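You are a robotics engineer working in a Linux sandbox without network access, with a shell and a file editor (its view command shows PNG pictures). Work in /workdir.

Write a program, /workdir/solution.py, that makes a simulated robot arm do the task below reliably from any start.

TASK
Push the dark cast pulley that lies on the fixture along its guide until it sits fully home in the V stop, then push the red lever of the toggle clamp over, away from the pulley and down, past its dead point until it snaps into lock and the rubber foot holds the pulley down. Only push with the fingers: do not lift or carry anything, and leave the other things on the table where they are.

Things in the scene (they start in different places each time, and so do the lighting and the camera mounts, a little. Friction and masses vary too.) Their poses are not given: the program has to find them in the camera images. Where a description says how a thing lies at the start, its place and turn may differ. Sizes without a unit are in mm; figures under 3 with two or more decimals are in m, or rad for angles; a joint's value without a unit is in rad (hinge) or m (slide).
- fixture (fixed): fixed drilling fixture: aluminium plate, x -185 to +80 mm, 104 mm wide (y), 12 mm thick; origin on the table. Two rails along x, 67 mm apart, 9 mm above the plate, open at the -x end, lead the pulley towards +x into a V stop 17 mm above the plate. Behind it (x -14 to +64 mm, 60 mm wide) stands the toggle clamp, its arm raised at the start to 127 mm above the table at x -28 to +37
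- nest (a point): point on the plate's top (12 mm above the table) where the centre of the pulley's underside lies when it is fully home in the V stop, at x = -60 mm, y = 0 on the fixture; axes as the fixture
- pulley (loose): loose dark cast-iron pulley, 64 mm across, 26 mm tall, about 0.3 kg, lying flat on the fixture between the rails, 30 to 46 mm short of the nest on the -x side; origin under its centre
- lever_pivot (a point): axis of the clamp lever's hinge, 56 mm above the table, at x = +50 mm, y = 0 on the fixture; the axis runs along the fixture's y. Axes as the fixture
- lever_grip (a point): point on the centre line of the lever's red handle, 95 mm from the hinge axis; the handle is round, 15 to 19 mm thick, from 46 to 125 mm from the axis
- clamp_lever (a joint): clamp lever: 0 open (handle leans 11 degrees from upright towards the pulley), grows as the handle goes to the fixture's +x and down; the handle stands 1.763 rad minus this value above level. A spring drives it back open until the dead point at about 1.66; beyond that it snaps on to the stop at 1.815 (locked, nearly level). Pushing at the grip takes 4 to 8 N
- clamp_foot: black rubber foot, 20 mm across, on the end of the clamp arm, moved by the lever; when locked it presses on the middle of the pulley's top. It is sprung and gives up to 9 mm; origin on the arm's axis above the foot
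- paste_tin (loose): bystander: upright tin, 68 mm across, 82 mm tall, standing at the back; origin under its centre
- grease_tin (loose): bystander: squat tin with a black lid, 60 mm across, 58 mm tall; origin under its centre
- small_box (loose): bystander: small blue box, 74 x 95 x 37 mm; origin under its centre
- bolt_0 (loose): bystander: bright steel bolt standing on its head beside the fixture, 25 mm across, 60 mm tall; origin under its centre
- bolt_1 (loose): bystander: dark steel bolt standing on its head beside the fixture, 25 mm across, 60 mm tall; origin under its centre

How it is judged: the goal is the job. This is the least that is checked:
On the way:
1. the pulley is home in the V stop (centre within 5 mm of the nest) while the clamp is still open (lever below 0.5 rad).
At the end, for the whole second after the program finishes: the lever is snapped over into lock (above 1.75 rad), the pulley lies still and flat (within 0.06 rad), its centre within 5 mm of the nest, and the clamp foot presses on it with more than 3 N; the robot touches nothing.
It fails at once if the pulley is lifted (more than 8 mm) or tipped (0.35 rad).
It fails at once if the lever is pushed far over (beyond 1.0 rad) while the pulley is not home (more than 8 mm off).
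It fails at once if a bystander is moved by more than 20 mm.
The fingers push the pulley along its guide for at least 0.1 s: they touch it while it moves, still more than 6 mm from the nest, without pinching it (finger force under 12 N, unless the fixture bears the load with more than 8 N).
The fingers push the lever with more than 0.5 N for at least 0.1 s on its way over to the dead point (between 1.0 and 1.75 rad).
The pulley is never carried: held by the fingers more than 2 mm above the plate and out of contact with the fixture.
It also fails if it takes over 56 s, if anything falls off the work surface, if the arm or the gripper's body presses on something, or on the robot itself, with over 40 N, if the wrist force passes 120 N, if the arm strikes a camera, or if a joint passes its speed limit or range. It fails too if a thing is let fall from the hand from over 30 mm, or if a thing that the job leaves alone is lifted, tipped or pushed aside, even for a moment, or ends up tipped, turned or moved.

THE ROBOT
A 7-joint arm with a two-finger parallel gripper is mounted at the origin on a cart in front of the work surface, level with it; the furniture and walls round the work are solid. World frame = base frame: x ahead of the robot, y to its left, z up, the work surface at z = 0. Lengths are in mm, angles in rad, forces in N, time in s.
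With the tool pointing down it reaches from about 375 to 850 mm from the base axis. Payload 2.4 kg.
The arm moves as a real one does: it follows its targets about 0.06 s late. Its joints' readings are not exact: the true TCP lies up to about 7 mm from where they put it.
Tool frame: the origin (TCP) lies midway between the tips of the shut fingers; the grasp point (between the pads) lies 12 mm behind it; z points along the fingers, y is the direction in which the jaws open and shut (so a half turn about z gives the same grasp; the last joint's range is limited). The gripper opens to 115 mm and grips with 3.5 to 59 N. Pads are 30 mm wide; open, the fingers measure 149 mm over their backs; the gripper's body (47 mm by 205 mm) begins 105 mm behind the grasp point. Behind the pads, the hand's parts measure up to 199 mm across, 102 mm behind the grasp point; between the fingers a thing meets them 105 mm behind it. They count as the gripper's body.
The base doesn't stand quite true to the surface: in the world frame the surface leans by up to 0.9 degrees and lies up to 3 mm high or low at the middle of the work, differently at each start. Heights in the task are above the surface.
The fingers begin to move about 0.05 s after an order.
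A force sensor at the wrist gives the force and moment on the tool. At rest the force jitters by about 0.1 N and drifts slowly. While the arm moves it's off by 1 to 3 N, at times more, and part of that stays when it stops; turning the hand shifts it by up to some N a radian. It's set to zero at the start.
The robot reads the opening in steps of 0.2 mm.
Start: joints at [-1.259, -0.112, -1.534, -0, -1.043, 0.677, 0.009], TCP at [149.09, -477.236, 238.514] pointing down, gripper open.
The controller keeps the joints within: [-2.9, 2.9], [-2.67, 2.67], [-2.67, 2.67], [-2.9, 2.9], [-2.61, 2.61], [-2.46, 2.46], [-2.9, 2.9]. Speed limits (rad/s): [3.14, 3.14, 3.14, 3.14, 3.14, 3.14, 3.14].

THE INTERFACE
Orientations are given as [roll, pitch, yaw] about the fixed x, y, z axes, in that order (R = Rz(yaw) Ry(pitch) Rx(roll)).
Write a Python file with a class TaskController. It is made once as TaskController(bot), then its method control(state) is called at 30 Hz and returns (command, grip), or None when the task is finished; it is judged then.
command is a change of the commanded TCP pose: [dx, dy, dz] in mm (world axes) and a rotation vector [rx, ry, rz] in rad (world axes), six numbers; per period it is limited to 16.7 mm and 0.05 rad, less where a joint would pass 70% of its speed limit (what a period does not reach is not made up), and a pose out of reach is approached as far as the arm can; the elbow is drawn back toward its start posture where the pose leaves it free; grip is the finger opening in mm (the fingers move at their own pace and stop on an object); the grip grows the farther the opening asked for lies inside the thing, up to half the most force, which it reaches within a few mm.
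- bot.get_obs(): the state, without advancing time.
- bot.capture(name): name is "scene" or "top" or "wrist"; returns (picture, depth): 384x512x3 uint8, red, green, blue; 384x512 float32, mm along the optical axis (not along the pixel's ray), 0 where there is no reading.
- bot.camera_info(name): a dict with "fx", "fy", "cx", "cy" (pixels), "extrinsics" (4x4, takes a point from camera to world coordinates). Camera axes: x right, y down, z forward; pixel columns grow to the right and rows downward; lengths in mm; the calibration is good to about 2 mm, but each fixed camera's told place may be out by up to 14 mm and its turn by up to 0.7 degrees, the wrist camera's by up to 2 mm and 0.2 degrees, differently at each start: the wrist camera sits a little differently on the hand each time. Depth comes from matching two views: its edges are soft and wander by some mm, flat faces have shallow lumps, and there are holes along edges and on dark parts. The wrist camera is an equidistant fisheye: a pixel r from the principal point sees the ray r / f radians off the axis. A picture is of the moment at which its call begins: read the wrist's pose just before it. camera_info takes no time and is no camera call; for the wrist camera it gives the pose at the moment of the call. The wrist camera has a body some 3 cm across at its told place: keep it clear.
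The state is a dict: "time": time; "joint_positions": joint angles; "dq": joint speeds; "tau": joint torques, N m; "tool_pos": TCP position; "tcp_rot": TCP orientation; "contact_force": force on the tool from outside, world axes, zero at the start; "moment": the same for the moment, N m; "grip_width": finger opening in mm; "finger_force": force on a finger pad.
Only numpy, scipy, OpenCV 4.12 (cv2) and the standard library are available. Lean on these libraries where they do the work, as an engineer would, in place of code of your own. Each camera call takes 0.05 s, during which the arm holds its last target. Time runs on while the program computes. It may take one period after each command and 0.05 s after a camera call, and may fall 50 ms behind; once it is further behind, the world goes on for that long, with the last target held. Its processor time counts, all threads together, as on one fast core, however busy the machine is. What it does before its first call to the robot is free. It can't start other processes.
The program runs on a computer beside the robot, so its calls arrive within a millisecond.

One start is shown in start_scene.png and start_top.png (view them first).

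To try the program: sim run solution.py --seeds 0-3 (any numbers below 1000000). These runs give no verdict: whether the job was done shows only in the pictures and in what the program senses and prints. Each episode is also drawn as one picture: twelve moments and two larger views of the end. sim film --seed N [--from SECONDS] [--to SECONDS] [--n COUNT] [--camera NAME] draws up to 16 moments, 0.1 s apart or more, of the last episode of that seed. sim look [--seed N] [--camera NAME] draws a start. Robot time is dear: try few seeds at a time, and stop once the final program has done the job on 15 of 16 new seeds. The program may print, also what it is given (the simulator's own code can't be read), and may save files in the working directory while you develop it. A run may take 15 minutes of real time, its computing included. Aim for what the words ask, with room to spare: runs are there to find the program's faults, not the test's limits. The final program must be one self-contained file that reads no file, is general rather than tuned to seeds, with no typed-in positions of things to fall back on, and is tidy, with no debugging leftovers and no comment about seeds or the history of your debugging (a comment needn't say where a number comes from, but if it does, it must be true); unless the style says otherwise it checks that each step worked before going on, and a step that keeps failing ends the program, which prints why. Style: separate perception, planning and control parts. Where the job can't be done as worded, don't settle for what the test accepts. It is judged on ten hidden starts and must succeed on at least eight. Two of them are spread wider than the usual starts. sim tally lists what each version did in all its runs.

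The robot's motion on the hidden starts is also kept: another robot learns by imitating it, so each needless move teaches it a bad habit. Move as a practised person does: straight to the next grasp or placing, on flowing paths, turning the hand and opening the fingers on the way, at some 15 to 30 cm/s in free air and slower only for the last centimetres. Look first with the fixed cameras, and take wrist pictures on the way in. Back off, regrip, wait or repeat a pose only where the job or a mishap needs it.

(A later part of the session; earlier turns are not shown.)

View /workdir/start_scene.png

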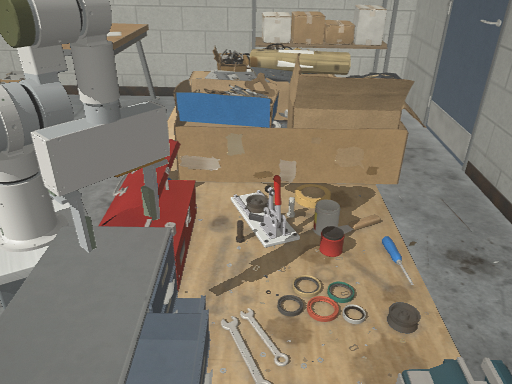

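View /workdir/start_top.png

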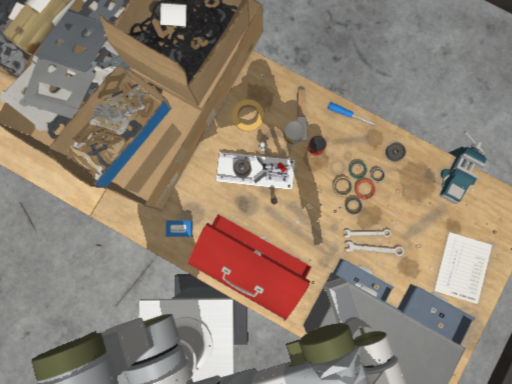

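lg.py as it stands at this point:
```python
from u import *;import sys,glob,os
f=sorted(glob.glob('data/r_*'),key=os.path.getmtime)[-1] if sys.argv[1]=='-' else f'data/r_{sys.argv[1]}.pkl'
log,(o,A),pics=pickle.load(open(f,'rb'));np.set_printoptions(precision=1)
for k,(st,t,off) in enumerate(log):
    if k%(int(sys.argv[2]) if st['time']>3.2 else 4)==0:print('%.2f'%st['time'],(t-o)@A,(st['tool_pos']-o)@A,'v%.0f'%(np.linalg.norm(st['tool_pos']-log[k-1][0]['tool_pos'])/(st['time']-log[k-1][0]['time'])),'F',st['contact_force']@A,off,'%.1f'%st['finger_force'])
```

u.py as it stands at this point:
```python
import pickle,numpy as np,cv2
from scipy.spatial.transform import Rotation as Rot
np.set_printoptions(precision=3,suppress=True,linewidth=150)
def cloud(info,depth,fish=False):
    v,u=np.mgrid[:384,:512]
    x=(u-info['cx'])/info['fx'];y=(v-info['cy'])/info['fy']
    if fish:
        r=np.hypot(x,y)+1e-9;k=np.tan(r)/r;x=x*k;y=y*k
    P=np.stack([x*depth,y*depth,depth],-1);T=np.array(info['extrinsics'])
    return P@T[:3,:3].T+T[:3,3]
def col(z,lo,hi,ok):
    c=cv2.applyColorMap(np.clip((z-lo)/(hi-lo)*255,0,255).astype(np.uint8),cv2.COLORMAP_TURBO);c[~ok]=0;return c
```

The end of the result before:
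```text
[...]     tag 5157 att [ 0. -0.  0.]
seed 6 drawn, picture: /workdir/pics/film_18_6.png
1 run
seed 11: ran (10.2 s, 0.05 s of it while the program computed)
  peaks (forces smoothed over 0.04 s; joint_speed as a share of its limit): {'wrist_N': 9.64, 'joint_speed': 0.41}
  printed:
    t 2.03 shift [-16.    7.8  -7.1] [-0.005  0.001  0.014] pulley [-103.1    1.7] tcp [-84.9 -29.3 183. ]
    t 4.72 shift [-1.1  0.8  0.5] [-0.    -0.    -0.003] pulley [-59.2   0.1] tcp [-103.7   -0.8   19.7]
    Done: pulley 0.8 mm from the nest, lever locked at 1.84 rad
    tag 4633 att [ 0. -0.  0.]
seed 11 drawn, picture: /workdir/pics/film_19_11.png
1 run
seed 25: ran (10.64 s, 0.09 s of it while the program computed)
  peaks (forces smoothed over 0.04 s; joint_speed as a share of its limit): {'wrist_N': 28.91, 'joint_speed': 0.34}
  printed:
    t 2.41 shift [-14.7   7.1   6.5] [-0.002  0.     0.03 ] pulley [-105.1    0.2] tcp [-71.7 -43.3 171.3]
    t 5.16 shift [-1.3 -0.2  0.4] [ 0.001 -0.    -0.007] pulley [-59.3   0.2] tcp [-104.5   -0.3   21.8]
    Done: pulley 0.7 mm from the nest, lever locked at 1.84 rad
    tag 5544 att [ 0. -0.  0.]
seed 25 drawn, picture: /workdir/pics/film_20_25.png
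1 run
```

```bash
cd /workdir; sed -i 's/ if st\[.time.\]>3.2 else 4//' lg.py; python3 lg.py 5544 1 | awk 'NR<16 || (NR>62&&NR<80) || (NR>135&&NR<165) || NR%4==0'; python3 -c "
from u import *
log,_,_=pickle.load(open('data/r_5544.pkl','rb'));print([(round(s['time'],2),s['contact_force']) for s,_,_ in log if np.linalg.norm(s['contact_force'])>10])"
```

View /workdir/pics/film_20_25.png

```text
0.00 [ 363.5 -283.3  230.6] [ 363.5 -283.4  229.6] v-42 F [0. 0. 0.] [0. 0. 0.] 13.1
0.17 [ 363.4 -283.3  231.6] [ 363.5 -283.4  229.6] v0 F [ 0.3  0.4 -0.1] [0. 0. 0.] 13.0
0.21 [ 363.3 -283.2  232.5] [ 363.7 -283.5  229.6] v7 F [ 2.  -1.  -4.4] [0. 0. 0.] 10.9
0.24 [ 362.8 -283.   234.6] [ 364.4 -284.3  229.5] v31 F [ 6.1 -4.3 -8.9] [-0.1 -0.   0. ] 8.3
0.28 [ 362.  -282.5  237.1] [ 365.4 -285.3  229.4] v43 F [  9.1  -6.3 -15.2] [-0.2 -0.   0.1] 5.1
0.31 [ 360.5 -281.7  240. ] [ 364.8 -286.2  229.4] v33 F [  8.   -6.3 -20. ] [-0.3  0.   0.1] 3.0
0.34 [ 358.3 -280.5  243. ] [ 361.3 -287.2  229.7] v111 F [  1.9  -4.3 -24.3] [-0.4  0.4 -0. ] 0.7
0.38 [ 355.5 -278.9  246.2] [ 356.6 -288.9  230.2] v152 F [ -1.8  -5.5 -27.2] [-0.5  1.1 -0.4] 0.0
0.41 [ 351.8 -276.9  249.3] [ 353.5 -289.7  231.5] v104 F [ -2.3  -6.7 -28.1] [-0.7  1.9 -0.9] 0.0
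0.44 [ 347.4 -274.5  252.3] [ 351.9 -288.7  234.3] v100 F [ -1.8  -6.2 -26.9] [-0.9  2.7 -1.4] 0.0
0.47 [ 342.4 -271.7  255.2] [ 350.3 -286.1  238.1] v146 F [ -0.6  -5.7 -26.4] [-1.   3.3 -1.8] 0.0
0.51 [ 336.8 -268.6  257.9] [ 347.8 -282.7  242.2] v177 F [ -0.3  -5.4 -26.6] [-1.2  3.7 -2.3] 0.0
0.54 [ 330.5 -265.1  260.4] [ 344.4 -279.2  246.2] v189 F [ -0.8  -4.5 -25.8] [-1.3  4.1 -2.6] 0.0
0.57 [ 323.5 -261.3  262.8] [ 340.  -275.8  249.7] v198 F [ -1.1  -5.1 -25.2] [-1.4  4.4 -3. ] 0.0
0.61 [ 316.1 -257.1  265. ] [ 334.6 -272.3  252.9] v215 F [ -1.5  -5.6 -25.2] [-1.5  4.7 -3.3] 0.0
0.64 [ 308.2 -252.7  267. ] [ 328.4 -268.5  255.8] v236 F [ -1.6  -5.9 -26.1] [-1.6  5.  -3.6] 0.0
0.78 [ 275.8 -234.9  272.4] [ 298.3 -250.2  265.6] v289 F [ -1.7  -4.2 -25. ] [-2.   5.7 -4.6] 0.0
0.91 [ 243.3 -216.8  274.8] [ 266.3 -231.1  271.8] v280 F [ -0.8  -5.3 -26.3] [-2.3  6.1 -5.2] 0.0
1.04 [ 210.6 -198.7  274.8] [ 234.8 -212.3  275. ] v277 F [ -1.   -4.  -24.8] [-2.4  6.2 -5.3] 0.0
1.18 [ 178.  -180.7  272.8] [ 202.3 -195.   275.6] v276 F [ -0.8  -4.2 -26.6] [-2.4  6.3 -5.1] 0.0
1.31 [ 145.5 -162.7  268.9] [ 169.6 -179.3  274.7] v272 F [ -1.6  -5.6 -25. ] [-2.7  6.8 -4.4] 0.0
1.44 [ 113.3 -144.8  263.1] [ 137.4 -163.5  267.1] v273 F [ -0.9  -5.9 -27.6] [-3.4  7.8 -4.3] 0.0
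1.57 [  81.3 -127.1  255.4] [ 106.7 -145.   260.4] v274 F [ -2.1  -5.7 -25.8] [-4.1  8.6 -4.8] 0.0
1.71 [  49.8 -109.7  245.5] [  76.1 -126.7  252.4] v275 F [ -2.3  -4.6 -24.1] [-4.6  9.  -5.3] 0.0
1.84 [ 19.  -92.6 233.3] [  45.7 -109.   242.1] v274 F [  0.6  -5.  -23.5] [-5.   9.3 -5.8] 0.0
1.98 [-11.  -76.  218.6] [ 15.9 -91.9 229.5] v275 F [ -1.   -4.8 -24.5] [-5.5  9.3 -6.5] 0.0
2.11 [-39.7 -60.1 200.8] [-13.2 -75.3 214.2] v276 F [ -1.3  -3.7 -25.4] [-5.9  9.2 -7.2] 0.0
2.21 [-58.  -49.9 187. ] [-34.1 -63.5 200.8] v274 F [ -1.4  -4.8 -26.1] [-6.3  9.  -7.8] 0.0
2.24 [-63.1 -47.1 182.7] [-40.7 -59.8 196.1] v268 F [ -1.3  -4.9 -24.3] [-6.4  8.9 -8.1] 0.0
2.27 [-67.8 -44.4 178.6] [-46.8 -56.6 191.3] v253 F [ -2.2  -4.4 -25.9] [-6.6  8.9 -8.3] 0.0
2.31 [-72.1 -42.1 174.6] [-52.3 -53.8 186.6] v232 F [ -1.7  -4.1 -26.4] [-6.8  8.8 -8.5] 0.0
2.34 [-76.3 -39.7 170.5] [-57.2 -51.3 182.3] v210 F [ -1.7  -4.2 -25.6] [-7.   8.7 -8.8] 0.0
2.38 [-80.5 -37.4 166.3] [-61.7 -48.8 178.3] v195 F [ -1.7  -4.6 -25.1] [-7.3  8.6 -9.1] 0.0
2.41 [-88.5 -33.  157.5] [-65.9 -46.2 174.6] v185 F [ -0.6  -4.3 -25.7] [-7.5  8.5 -9.3] 0.0
2.44 [-92.6 -30.8 153.2] [-70.  -43.4 171. ] v183 F [ -0.2  -5.2 -26.2] [-7.7  8.4 -9.5] 0.0
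2.52 [-96.8 -28.7 149. ] [-83.  -33.5 160.4] v234 F [ -5.2   0.5 -27.2] [-7.6  8.2 -9.6] 0.0
2.56 [-101.   -26.6  144.8] [-84.8 -35.2 156.3] v142 F [ -2.2  -7.2 -29.2] [-7.8  8.1 -9.8] 0.0
2.59 [-105.4  -24.6  140.6] [-85.5 -34.7 154.5] v63 F [  1.1  -9.3 -26.4] [ -8.   8. -10.] 0.0
2.62 [-109.7  -22.6  136.4] [-88.4 -29.5 153.2] v181 F [  2.1  -5.  -24.7] [ -7.9   7.8 -10.1] 0.0
2.66 [-114.   -20.7  132.2] [-93.6 -24.7 151.2] v223 F [  0.4  -3.4 -23.5] [ -7.6   7.5 -10. ] 0.0
2.69 [-118.3  -18.8  128. ] [-99.3 -21.7 147.8] v217 F [ -2.   -3.9 -25. ] [-7.2  7.4 -9.9] 0.0
2.73 [-122.6  -17.   123.7] [-104.1  -19.9  143.4] v202 F [ -1.1  -4.7 -26.4] [-6.9  7.2 -9.8] 0.0
2.76 [-126.8  -15.2  119.3] [-108.2  -18.3  138.8] v192 F [  0.   -5.7 -27.4] [-6.7  7.  -9.7] 0.0
2.79 [-130.9  -13.5  114.8] [-112.4  -16.4  134.4] v190 F [  0.2  -5.1 -26.7] [-6.4  6.8 -9.7] 0.0
2.83 [-134.9  -11.8  110.2] [-117.   -14.1  130.4] v195 F [  0.3  -3.6 -26.5] [-6.1  6.7 -9.6] 0.0
2.96 [-149.6   -5.9   90.4] [-134.6   -5.8  113.9] v190 F [ -0.4  -4.6 -25.2] [-4.7  6.  -9.1] 0.0
3.09 [-160.    -1.9   68. ] [-149.2    0.4   94.8] v180 F [ -1.8  -4.8 -26. ] [-3.1  5.2 -8.9] 0.0
3.23 [-162.8   -0.8   49.8] [-158.7    5.2   74.9] v174 F [ -1.3  -4.1 -26.6] [-1.5  4.  -8.8] 0.0
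3.36 [-162.8   -0.8   36.5] [-158.7    0.    56.3] v102 F [ -0.6  -5.6 -26.7] [-1.3  2.9 -8.8] 0.0
3.49 [-162.7   -0.8   26.5] [-160.1    2.2   45.5] v91 F [ -1.5  -4.2 -26.2] [-1.1  1.8 -8.8] 0.0
3.62 [-159.7   -0.8   20.8] [-160.3   -0.6   35.6] v50 F [ -1.3  -5.2 -26.3] [-1.6  0.1 -7.7] 0.0
3.76 [-153.2   -0.8   19.7] [-160.2    0.2   30.4] v44 F [ -2.2  -5.2 -26.2] [-1.4 -0.5 -4.8] 0.0
3.89 [-146.5   -0.7   19.7] [-153.9   -1.    26.2] v67 F [ -0.9  -4.9 -26.1] [-1.5 -0.4 -2.7] 0.0
4.03 [-139.9   -0.7   19.7] [-147.2   -0.9   23.6] v59 F [ -2.3  -5.2 -25.8] [-1.5 -0.4 -1.4] 0.2
4.16 [-133.2   -0.6   19.7] [-140.    -1.1   21. ] v54 F [ -1.4  -5.2 -24.9] [-1.6 -0.3 -0.8] 0.3
4.29 [-126.5   -0.6   19.7] [-132.9   -0.2   21. ] v52 F [ -1.5  -5.4 -25.8] [-1.6 -0.3 -0.5] 0.2
4.42 [-119.9   -0.5   19.7] [-125.9    0.4   21.2] v56 F [ -2.   -5.2 -26.2] [-1.4 -0.4 -0.1] 0.2
4.56 [-113.2   -0.5   19.7] [-119.1    1.2   21.5] v50 F [ -2.2  -4.9 -25.6] [-0.9 -0.6  0.4] 0.3
4.69 [-107.6   -0.5   19.7] [-111.8    0.1   21.5] v54 F [ -1.6  -5.7 -25.8] [-0.8 -0.7  0.8] 0.2
4.72 [-107.1   -0.5   19.7] [-110.1    0.2   21.5] v51 F [ -1.1  -5.6 -25.4] [-0.8 -0.7  0.8] 0.2
4.76 [-106.6   -0.4   19.7] [-108.6    0.2   21.5] v46 F [ -1.4  -5.  -25.9] [-0.8 -0.7  0.8] 0.2
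4.79 [-106.1   -0.4   19.7] [-107.4    0.3   21.4] v35 F [ -1.2  -5.2 -25.8] [-0.8 -0.7  0.8] 0.2
4.83 [-105.6   -0.4   19.7] [-106.8    0.2   21.4] v18 F [ -1.2  -5.1 -26.1] [-0.8 -0.7  0.8] 0.2
4.86 [-105.1   -0.4   19.7] [-106.6    0.1   21.5] v7 F [ -1.8  -5.1 -26.1] [-0.8 -0.7  0.8] 0.2
4.89 [-104.6   -0.4   19.7] [-106.4    0.    21.5] v7 F [ -1.7  -5.2 -26.3] [-0.8 -0.7  0.8] 0.2
4.92 [-104.1   -0.4   19.7] [-106.    -0.1   21.6] v12 F [ -1.8  -4.9 -26.5] [-0.8 -0.7  0.8] 0.2
4.96 [-103.6   -0.4   19.7] [-105.5   -0.1   21.7] v17 F [ -1.5  -5.6 -26.4] [-0.8 -0.7  0.8] 0.2
4.99 [-103.1   -0.4   19.7] [-105.1   -0.3   21.7] v13 F [ -2.4  -5.8 -26.3] [-0.8 -0.7  0.8] 0.6
5.03 [-102.6   -0.4   19.7] [-104.7   -0.4   21.7] v14 F [ -2.1  -5.9 -25.8] [-0.8 -0.7  0.8] 1.5
5.06 [-102.1   -0.4   19.7] [-104.6   -0.4   21.7] v2 F [ -4.4  -5.8 -26.5] [-0.8 -0.7  0.8] 1.6
5.09 [-101.6   -0.4   19.7] [-104.6   -0.3   21.7] v1 F [ -5.4  -5.9 -26.4] [-0.8 -0.7  0.8] 2.1
5.12 [-101.1   -0.4   19.7] [-104.6   -0.4   21.7] v1 F [ -6.2  -6.1 -26.3] [-0.8 -0.7  0.8] 2.6
5.16 [-100.6   -0.4   19.7] [-104.6   -0.3   21.7] v1 F [ -7.6  -6.4 -26. ] [-0.8 -0.7  0.8] 3.3
5.19 [-100.9   -0.4   19.7] [-104.5   -0.3   21.8] v2 F [ -9.1  -6.6 -26. ] [-0.8 -0.7  0.8] 3.9
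5.28 [-101.8   -0.4   19.7] [-104.5   -0.3   21.9] v1 F [-10.9  -6.7 -25.8] [-0.8 -0.7  0.8] 4.9
5.31 [-103.3   -0.4   19.7] [-104.5   -0.3   21.9] v1 F [-10.4  -6.5 -26. ] [-0.8 -0.7  0.9] 4.6
5.34 [-105.4   -0.4   19.7] [-104.5   -0.3   21.9] v2 F [-10.2  -6.6 -26.2] [-0.7 -0.7  1.1] 4.5
5.38 [-107.    -0.4   19.7] [-104.5   -0.3   21.8] v1 F [-10.7  -6.3 -26.1] [-0.7 -0.7  1.2] 4.7
5.41 [-108.2   -0.4   20.2] [-104.5   -0.3   21.9] v1 F [ -8.8  -6.2 -26.5] [-0.7 -0.7  1.4] 3.8
5.44 [-109.4   -0.4   21.3] [-104.6   -0.3   21.8] v3 F [ -3.8  -5.  -27.2] [-0.8 -0.8  1.5] 1.3
5.47 [-110.5   -0.4   23.3] [-105.    -0.5   21.9] v12 F [ -0.7  -4.8 -26.4] [-0.9 -1.   1.6] 0.0
5.51 [-111.3   -0.4   26. ] [-105.7   -0.7   21.9] v22 F [ -0.9  -5.4 -26.2] [-1.  -1.2  1.6] 0.0
5.54 [-111.9   -0.4   29.4] [-106.5   -0.8   22. ] v26 F [ -0.7  -4.4 -26.1] [-1.1 -1.3  1.7] 0.0
5.58 [-112.3   -0.4   33.4] [-107.7   -1.4   22.4] v41 F [ -1.   -4.9 -27.3] [-1.2 -1.5  1.7] 0.0
5.61 [-112.5   -0.4   38.1] [-108.6   -2.8   23.6] v62 F [ -1.1  -5.  -28.1] [-1.4 -1.5  1.7] 0.0
5.64 [-112.6   -0.4   43.4] [-109.4   -4.1   26.3] v94 F [ -1.1  -6.7 -27. ] [-1.8 -1.6  1.7] 0.0
5.67 [-112.5   -0.4   49.3] [-110.1   -4.3   30.6] v131 F [ -1.7  -6.2 -27. ] [-2.1 -1.6  1.7] 0.0
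5.81 [-111.2   -0.3   78.9] [-111.4   -0.4   55.8] v206 F [  0.3  -4.6 -26.9] [-2.5 -1.8  1.7] 0.0
5.94 [-105.    -0.1  112. ] [-110.9   -0.4   89.8] v288 F [ -2.1  -6.  -26.8] [-2.6 -1.7  1.7] 0.0
6.08 [-93.2  -0.1 134. ] [-106.5    3.1  124.2] v223 F [ -2.4  -5.8 -25.6] [-1.4 -0.8  2.5] 0.0
6.21 [-74.8  -0.  147.7] [-90.7   0.7 140.7] v164 F [ -2.1  -5.9 -25.2] [-0.6 -0.3  3.4] 0.0
6.34 [-46.3  -0.  155.5] [-68.5  -0.6 150.1] v197 F [ -2.8  -5.6 -26.5] [-0.7 -0.2  3.5] 0.0
6.47 [-21.4  -0.  157.7] [-37.8   0.3 156.6] v241 F [  0.7  -5.2 -24.6] [-0.7 -0.2  3.5] 0.0
6.61 [ -6.1  -0.  158. ] [-15.    0.  157.5] v139 F [  0.   -5.3 -26.1] [-0.7 -0.2  3.5] 0.0
6.74 [  1.4  -0.  158. ] [ -2.7  -0.2 157.3] v61 F [ -0.3  -5.3 -25.9] [-0.7 -0.2  3.3] 0.0
6.88 [  8.1   0.  158. ] [  2.9  -0.3 157.4] v45 F [ -1.4  -5.2 -26. ] [-0.8 -0.2  3.1] 0.0
7.01 [ 20.9  -0.  158. ] [  9.   -0.2 158.2] v53 F [ -4.9  -5.9 -23.4] [-0.8 -0.2  3.1] 1.4
7.14 [ 35.3  -0.  158.4] [ 23.6   0.1 159.2] v126 F [ -3.   -5.4 -24.1] [-0.8 -0.1  3.4] 1.3
7.28 [ 52.5   0.  156.9] [ 38.1   0.1 159.9] v129 F [ -4.5  -4.9 -26.4] [-0.8 -0.2  3.7] 1.4
7.41 [ 69.3  -0.  152.5] [ 55.4  -0.3 158.7] v121 F [ -4.1  -4.3 -26.6] [-0.9 -0.3  4.3] 1.6
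7.54 [ 85.   -0.  145.3] [ 71.6  -0.2 154.4] v124 F [ -5.4  -4.3 -24.5] [-1.1 -0.5  4.8] 2.0
7.67 [ 99.4   0.  135.6] [ 86.4  -0.1 147.9] v123 F [ -6.4  -5.8 -24.5] [-1.2 -0.8  5.3] 2.5
7.81 [111.9  -0.  123.6] [100.8   0.1 138.2] v134 F [ -3.8  -8.2 -19. ] [-1.4 -1.2  5.8] 3.3
7.94 [122.2   0.  109.7] [113.9   0.2 126. ] v135 F [ -1.2  -8.6 -16. ] [-1.6 -1.6  6.2] 3.7
8.07 [130.   -0.   94.3] [124.6   0.4 111.3] v138 F [  0.8  -7.5 -17.1] [-1.7 -2.2  6.5] 3.3
8.21 [134.3   0.   81. ] [131.3   1.1  94.4] v136 F [  1.1  -6.6 -20.7] [-1.7 -2.7  6.6] 2.1
8.34 [135.8   0.   74.1] [133.9   1.   81.7] v66 F [  0.5  -5.1 -24.2] [-1.4 -2.8  6.6] 1.1
8.47 [136.6   0.   68.4] [134.6   1.   75.8] v46 F [ -0.5  -5.5 -24.6] [-1.2 -2.7  6.6] 0.4
8.61 [136.8  -0.   68.3] [134.9   0.4  69.5] v40 F [ -1.1  -5.6 -26.2] [-1.2 -2.7  6.6] 0.0
8.74 [136.8   0.   78. ] [135.    0.4  68.7] v29 F [ -1.2  -5.4 -25.3] [-0.9 -2.2  6.6] 0.0
8.88 [136.8   0.   95.4] [134.6  -3.8  73.8] v106 F [ -1.1  -5.2 -28. ] [-1.  -1.6  6.6] 0.0
9.01 [136.8  -0.  105.6] [136.4   1.7  95.3] v166 F [ -1.3  -4.1 -24.7] [-1.2 -1.1  6.6] 0.0
9.14 [136.8   0.  107. ] [136.4   0.7 102.9] v31 F [ -1.   -5.4 -25.4] [-1.2 -1.1  6.6] 0.0
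[(0.24, array([-6.676, -3.828, -8.75 ])), (0.28, array([ -9.826,  -5.701, -14.978])), (0.31, array([ -9.413,  -4.772, -19.796])), (0.34, array([ -5.128,  -0.097, -24.162])), (0.38, array([ -4.79 ,   3.751, -27.188])), (0.41, array([ -5.68 ,   4.68 , -28.044])), (0.44, array([ -5.437,   3.978, -26.792])), (0.47, array([ -5.449,   2.671, -26.314])), (0.51, array([ -5.237,   2.301, -26.57 ])), (0.54, array([ -4.187,   2.386, -25.781])), (0.57, array([ -4.656,   2.875, -25.115])), (0.61, array([ -4.972,   3.466, -25.19 ])), (0.64, array([ -5.143,   3.735, -25.997])), (0.68, array([ -5.519,   3.051, -25.555])), (0.71, array([ -4.959,   3.33 , -25.564])), (0.74, array([ -5.738,   3.407, -24.894])), (0.78, array([ -3.564,   3.058, -24.923])), (0.81, array([ -4.702,   1.487, -24.991])), (0.84, array([ -4.812,   1.725, -26.2  ])), (0.88, array([ -5.021,   2.584, -26.114])), (0.91, array([ -4.998,   2.787, -26.285])), (0.94, array([ -4.427,   1.925, -25.834])), (0.97, array([ -4.582,   2.529, -25.87 ])), (1.01, array([ -5.871,   3.215, -26.471])), (1.04, array([ -3.709,   2.425, -24.761])), (1.07, array([ -3.356,   1.74 , -25.611])), (1.11, array([ -3.394,   2.299, -26.378])), (1.14, array([ -4.232,   2.505, -25.913])), (1.18, array([ -3.998,   2.27 , -26.578])), (1.21, array([ -5.163,   3.496, -26.399])), (1.24, array([ -4.944,   3.086, -25.036])), (1.27, array([ -4.142,   2.586, -24.026])), (1.31, array([ -4.876,   3.599, -24.967])), (1.34, array([ -5.234,   3.448, -26.812])), (1.38, array([ -5.489,   3.199, -26.087])), (1.41, array([ -5.418,   2.274, -25.703])), (1.44, array([ -5.453,   3.06 , -27.482])), (1.48, array([ -5.977,   2.911, -25.652])), (1.51, array([ -4.715,   3.214, -25.323])), (1.54, array([ -5.585,   2.2  , -25.907])), (1.57, array([ -4.758,   4.049, -25.748])), (1.61, array([ -4.437,   2.834, -25.187])), (1.64, array([ -4.724,   3.219, -25.309])), (1.68, array([ -4.549,   2.88 , -25.074])), (1.71, array([ -3.653,   3.768, -24.097])), (1.74, array([ -5.003,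   2.931, -25.109])), (1.77, array([ -5.603,   3.96 , -25.979])), (1.81, array([ -5.297,   2.741, -25.827])), (1.84, array([ -5.268,   1.355, -23.398])), (1.88, array([ -5.319,   1.241, -24.16 ])), (1.91, array([ -4.242,   1.689, -24.023])), (1.94, array([ -4.262,   3.541, -23.987])), (1.98, array([ -4.353,   2.701, -24.463])), (2.01, array([ -3.261,   1.955, -23.551])), (2.04, array([ -2.931,   1.887, -24.102])), (2.08, array([ -4.314,   1.02 , -25.291])), (2.11, array([ -3.279,   2.479, -25.376])), (2.14, array([ -3.712,   4.052, -26.061])), (2.17, array([ -2.884,   3.851, -25.431])), (2.21, array([ -4.273,   3.066, -26.098])), (2.24, array([ -4.385,   3.044, -24.252])), (2.27, array([ -3.566,   3.598, -25.887])), (2.31, array([ -3.51 ,   3.024, -26.379])), (2.34, array([ -3.606,   3.043, -25.551])), (2.38, array([ -3.964,   3.253, -25.093])), (2.41, array([ -4.131,   2.137, -25.64 ])), (2.44, array([ -5.171,   2.161, -26.083])), (2.52, array([  2.157,   4.284, -27.24 ])), (2.56, array([ -6.117,   4.767, -29.119])), (2.59, array([ -9.376,   2.653, -26.263])), (2.62, array([ -5.884,  -0.055, -24.616])), (2.66, array([ -3.68 ,   0.854, -23.476])), (2.69, array([ -3.124,   3.268, -24.935])), (2.73, array([ -4.352,   2.726, -26.384])), (2.76, array([ -5.69 ,   2.122, -27.3  ])), (2.79, array([ -5.207,   1.749, -26.615])), (2.83, array([ -3.892,   1.058, -26.48 ])), (2.86, array([ -4.203,   2.261, -25.816])), (2.89, array([ -4.106,   2.17 , -26.207])), (2.92, array([ -4.428,   2.555, -24.809])), (2.96, array([ -4.442,   2.084, -25.092])), (2.99, array([ -4.555,   1.939, -25.657])), (3.02, array([ -4.33 ,   2.722, -26.142])), (3.06, array([ -4.842,   3.26 , -26.21 ])), (3.09, array([ -4.124,   3.47 , -25.911])), (3.12, array([ -4.891,   3.244, -26.014])), (3.16, array([ -4.267,   3.429, -24.87 ])), (3.19, array([ -4.637,   3.111, -25.8  ])), (3.23, array([ -3.641,   2.686, -26.602])), (3.26, array([ -5.159,   2.626, -27.32 ])), (3.29, array([ -5.132,   2.378, -26.656])),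 (3.33, array([ -5.623,   3.23 , -26.961])), (3.36, array([ -5.288,   2.66 , -26.658])), (3.39, array([ -5.195,   3.174, -25.941])), (3.42, array([ -4.331,   3.194, -25.655])), (3.46, array([ -4.083,   2.812, -25.505])), (3.49, array([ -3.703,   2.914, -26.135])), (3.52, array([ -4.087,   2.194, -26.426])), (3.56, array([ -5.137,   2.642, -26.148])), (3.59, array([ -4.268,   3.747, -26.162])), (3.62, array([ -4.651,   3.112, -26.266])), (3.66, array([ -4.761,   3.183, -26.166])), (3.69, array([ -4.202,   3.184, -25.696])), (3.73, array([ -4.628,   3.299, -25.542])), (3.76, array([ -4.344,   3.921, -26.13 ])), (3.79, array([ -4.591,   4.412, -26.738])), (3.83, array([ -5.085,   3.791, -26.201])), (3.86, array([ -4.88 ,   3.141, -25.474])), (3.89, array([ -4.575,   2.679, -26.067])), (3.92, array([ -4.632,   2.077, -26.671])), (3.96, array([ -5.113,   2.998, -25.708])), (3.99, array([ -3.77 ,   4.492, -26.009])), (4.03, array([ -4.238,   3.992, -25.795])), (4.06, array([ -3.925,   3.871, -25.102])), (4.09, array([ -4.436,   2.626, -25.629])), (4.12, array([ -4.298,   3.052, -25.546])), (4.16, array([ -4.564,   3.227, -24.826])), (4.19, array([ -4.638,   3.658, -25.054])), (4.22, array([ -4.536,   3.768, -25.653])), (4.26, array([ -4.87 ,   3.598, -25.723])), (4.29, array([ -4.747,   3.349, -25.705])), (4.33, array([ -4.808,   3.302, -25.392])), (4.36, array([ -4.817,   3.208, -25.674])), (4.39, array([ -4.462,   3.6  , -25.966])), (4.42, array([ -4.391,   3.82 , -26.119])), (4.46, array([ -4.575,   3.65 , -25.583])), (4.49, array([ -3.793,   2.912, -25.83 ])), (4.53, array([ -4.261,   3.631, -26.068])), (4.56, array([ -3.99 ,   3.792, -25.571])), (4.59, array([ -4.245,   3.774, -25.499])), (4.62, array([ -4.754,   3.476, -26.334])), (4.66, array([ -4.675,   3.755, -25.68 ])), (4.69, array([ -4.964,   3.58 , -25.784])), (4.72, array([ -5.097,   3.154, -25.31 ])), (4.76, array([ -4.427,   3.082, -25.888])), (4.79, array([ -4.737,   3.059, -25.773])), (4.83, array([ -4.673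,   3.01 , -26.046])), (4.86, array([ -4.407,   3.53 , -26.095])), (4.89, array([ -4.45 ,   3.505, -26.253])), (4.92, array([ -4.185,   3.477, -26.441])), (4.96, array([ -4.916,   3.509, -26.357])), (4.99, array([ -4.706,   4.411, -26.248])), (5.03, array([ -4.981,   4.166, -25.781])), (5.06, array([ -3.955,   6.169, -26.531])), (5.09, array([ -3.645,   7.123, -26.377])), (5.12, array([ -3.412,   7.963, -26.26 ])), (5.16, array([ -3.088,   9.364, -26.004])), (5.19, array([ -2.683,  10.817, -26.017])), (5.28, array([ -2.048,  12.534, -25.91 ])), (5.31, array([ -2.09 ,  11.962, -26.032])), (5.34, array([ -2.202,  11.804, -26.279])), (5.38, array([ -1.702,  12.148, -26.143])), (5.41, array([ -2.452,  10.344, -26.534])), (5.44, array([ -3.441,   5.262, -27.172])), (5.47, array([ -4.586,   2.403, -26.345])), (5.51, array([ -5.016,   2.898, -26.092])), (5.54, array([ -4.197,   2.27 , -26.015])), (5.58, array([ -4.538,   2.682, -27.202])), (5.61, array([ -4.633,   2.917, -28.013])), (5.64, array([ -6.13 ,   3.516, -26.954])), (5.67, array([ -5.462,   3.919, -26.975])), (5.71, array([ -4.495,   3.081, -26.617])), (5.74, array([ -3.92 ,   2.747, -25.924])), (5.78, array([ -4.488,   3.043, -25.723])), (5.81, array([ -4.834,   1.408, -26.802])), (5.84, array([ -5.832,   2.963, -26.459])), (5.88, array([ -6.159,   3.3  , -25.917])), (5.91, array([ -5.615,   3.524, -27.373])), (5.94, array([ -5.065,   4.18 , -26.715])), (5.97, array([ -4.15 ,   2.981, -24.558])), (6.01, array([ -4.061,   4.403, -24.849])), (6.04, array([ -4.164,   4.774, -25.312])), (6.08, array([ -4.751,   4.411, -25.511])), (6.11, array([ -5.042,   3.774, -24.4  ])), (6.14, array([ -5.261,   3.924, -24.977])), (6.17, array([ -4.165,   3.914, -25.248])), (6.21, array([ -5.006,   4.144, -25.102])), (6.24, array([ -4.568,   4.32 , -25.414])), (6.28, array([ -4.616,   3.681, -25.842])), (6.31, array([ -4.896,   3.851, -26.269])), (6.34, array([ -4.41 ,   4.635, -26.488])), (6.38, array([ -4.018,   4.064, -26.873])),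 (6.41, array([ -4.043,   3.642, -25.602])), (6.44, array([ -4.393,   3.056, -24.975])), (6.47, array([ -5.488,   1.358, -24.541])), (6.51, array([ -4.631,   1.291, -25.018])), (6.54, array([ -5.316,   1.838, -26.12 ])), (6.58, array([ -5.353,   2.148, -26.126])), (6.61, array([ -5.294,   1.978, -26.059])), (6.64, array([ -5.36 ,   1.682, -26.18 ])), (6.67, array([ -4.891,   1.305, -25.486])), (6.71, array([ -5.005,   2.083, -25.191])), (6.74, array([ -5.2  ,   2.309, -25.876])), (6.78, array([ -5.612,   3.248, -25.978])), (6.81, array([ -4.95 ,   3.374, -25.763])), (6.84, array([ -5.207,   2.887, -25.296])), (6.88, array([ -4.608,   3.241, -25.929])), (6.91, array([ -5.086,   3.006, -25.932])), (6.94, array([ -4.7  ,   3.426, -25.948])), (6.97, array([ -3.387,   6.773, -24.403])), (7.01, array([ -3.778,   6.755, -23.403])), (7.04, array([ -3.505,   6.24 , -23.206])), (7.08, array([ -4.047,   6.543, -23.507])), (7.11, array([ -3.895,   5.613, -23.681])), (7.14, array([ -4.115,   4.777, -24.099])), (7.17, array([ -3.4  ,   4.89 , -24.062])), (7.21, array([ -2.56 ,   5.712, -24.599])), (7.24, array([ -2.348,   6.271, -26.023])), (7.28, array([ -3.043,   5.946, -26.391])), (7.31, array([ -1.946,   5.253, -27.654])), (7.34, array([ -2.448,   5.556, -27.651])), (7.38, array([ -3.084,   4.815, -28.091])), (7.41, array([ -2.668,   5.256, -26.603])), (7.44, array([ -2.13 ,   5.47 , -25.572])), (7.47, array([ -2.34 ,   5.898, -25.465])), (7.51, array([ -1.605,   6.651, -25.564])), (7.54, array([ -2.082,   6.496, -24.517])), (7.58, array([ -2.514,   7.043, -24.787])), (7.61, array([ -2.938,   6.69 , -25.298])), (7.64, array([ -2.975,   8.001, -25.111])), (7.67, array([ -3.037,   8.064, -24.55 ])), (7.71, array([ -4.018,   7.821, -23.334])), (7.74, array([ -5.515,   7.289, -21.378])), (7.78, array([ -5.853,   6.662, -20.19 ])), (7.81, array([ -6.252,   6.748, -18.911])), (7.84, array([ -6.349,   5.926, -18.392])), (7.88, array([ -6.898,   5.069, -17.033])), (7.91, array([ -7.003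,   4.54 , -16.697])), (7.94, array([ -7.635,   4.538, -15.878])), (7.97, array([ -7.766,   4.117, -16.685])), (8.01, array([ -7.582,   3.749, -15.974])), (8.04, array([ -7.477,   2.707, -15.781])), (8.07, array([ -7.5  ,   2.229, -16.958])), (8.11, array([ -7.395,   2.266, -17.268])), (8.14, array([ -7.34 ,   2.276, -18.816])), (8.18, array([ -7.043,   1.715, -19.793])), (8.21, array([ -6.853,   1.563, -20.555])), (8.24, array([ -5.837,   0.554, -21.008])), (8.28, array([ -5.191,   0.81 , -21.753])), (8.31, array([ -4.71 ,   1.525, -22.999])), (8.34, array([ -5.335,   1.479, -24.106])), (8.38, array([ -4.993,   1.882, -24.146])), (8.41, array([ -5.348,   2.666, -24.279])), (8.44, array([ -5.415,   2.283, -24.116])), (8.47, array([ -5.213,   2.515, -24.505])), (8.51, array([ -4.971,   2.974, -25.632])), (8.54, array([ -4.721,   2.851, -26.355])), (8.57, array([ -4.462,   3.452, -26.259])), (8.61, array([ -5.097,   3.079, -26.17 ])), (8.64, array([ -4.877,   2.847, -25.887])), (8.68, array([ -4.803,   3.331, -26.335])), (8.71, array([ -5.358,   3.509, -26.108])), (8.74, array([ -4.855,   3.135, -25.244])), (8.78, array([ -3.866,   2.359, -25.434])), (8.81, array([ -4.31 ,   2.089, -26.591])), (8.84, array([ -3.976,   3.04 , -28.484])), (8.88, array([ -4.771,   2.942, -27.955])), (8.91, array([ -5.205,   3.896, -27.608])), (8.94, array([ -4.644,   3.793, -25.437])), (8.97, array([ -4.604,   3.088, -25.501])), (9.01, array([ -3.657,   2.64 , -24.677])), (9.04, array([ -3.594,   1.898, -24.258])), (9.07, array([ -3.464,   2.294, -24.925])), (9.11, array([ -4.598,   2.685, -25.656])), (9.14, array([ -4.971,   2.93 , -25.326]))]
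```

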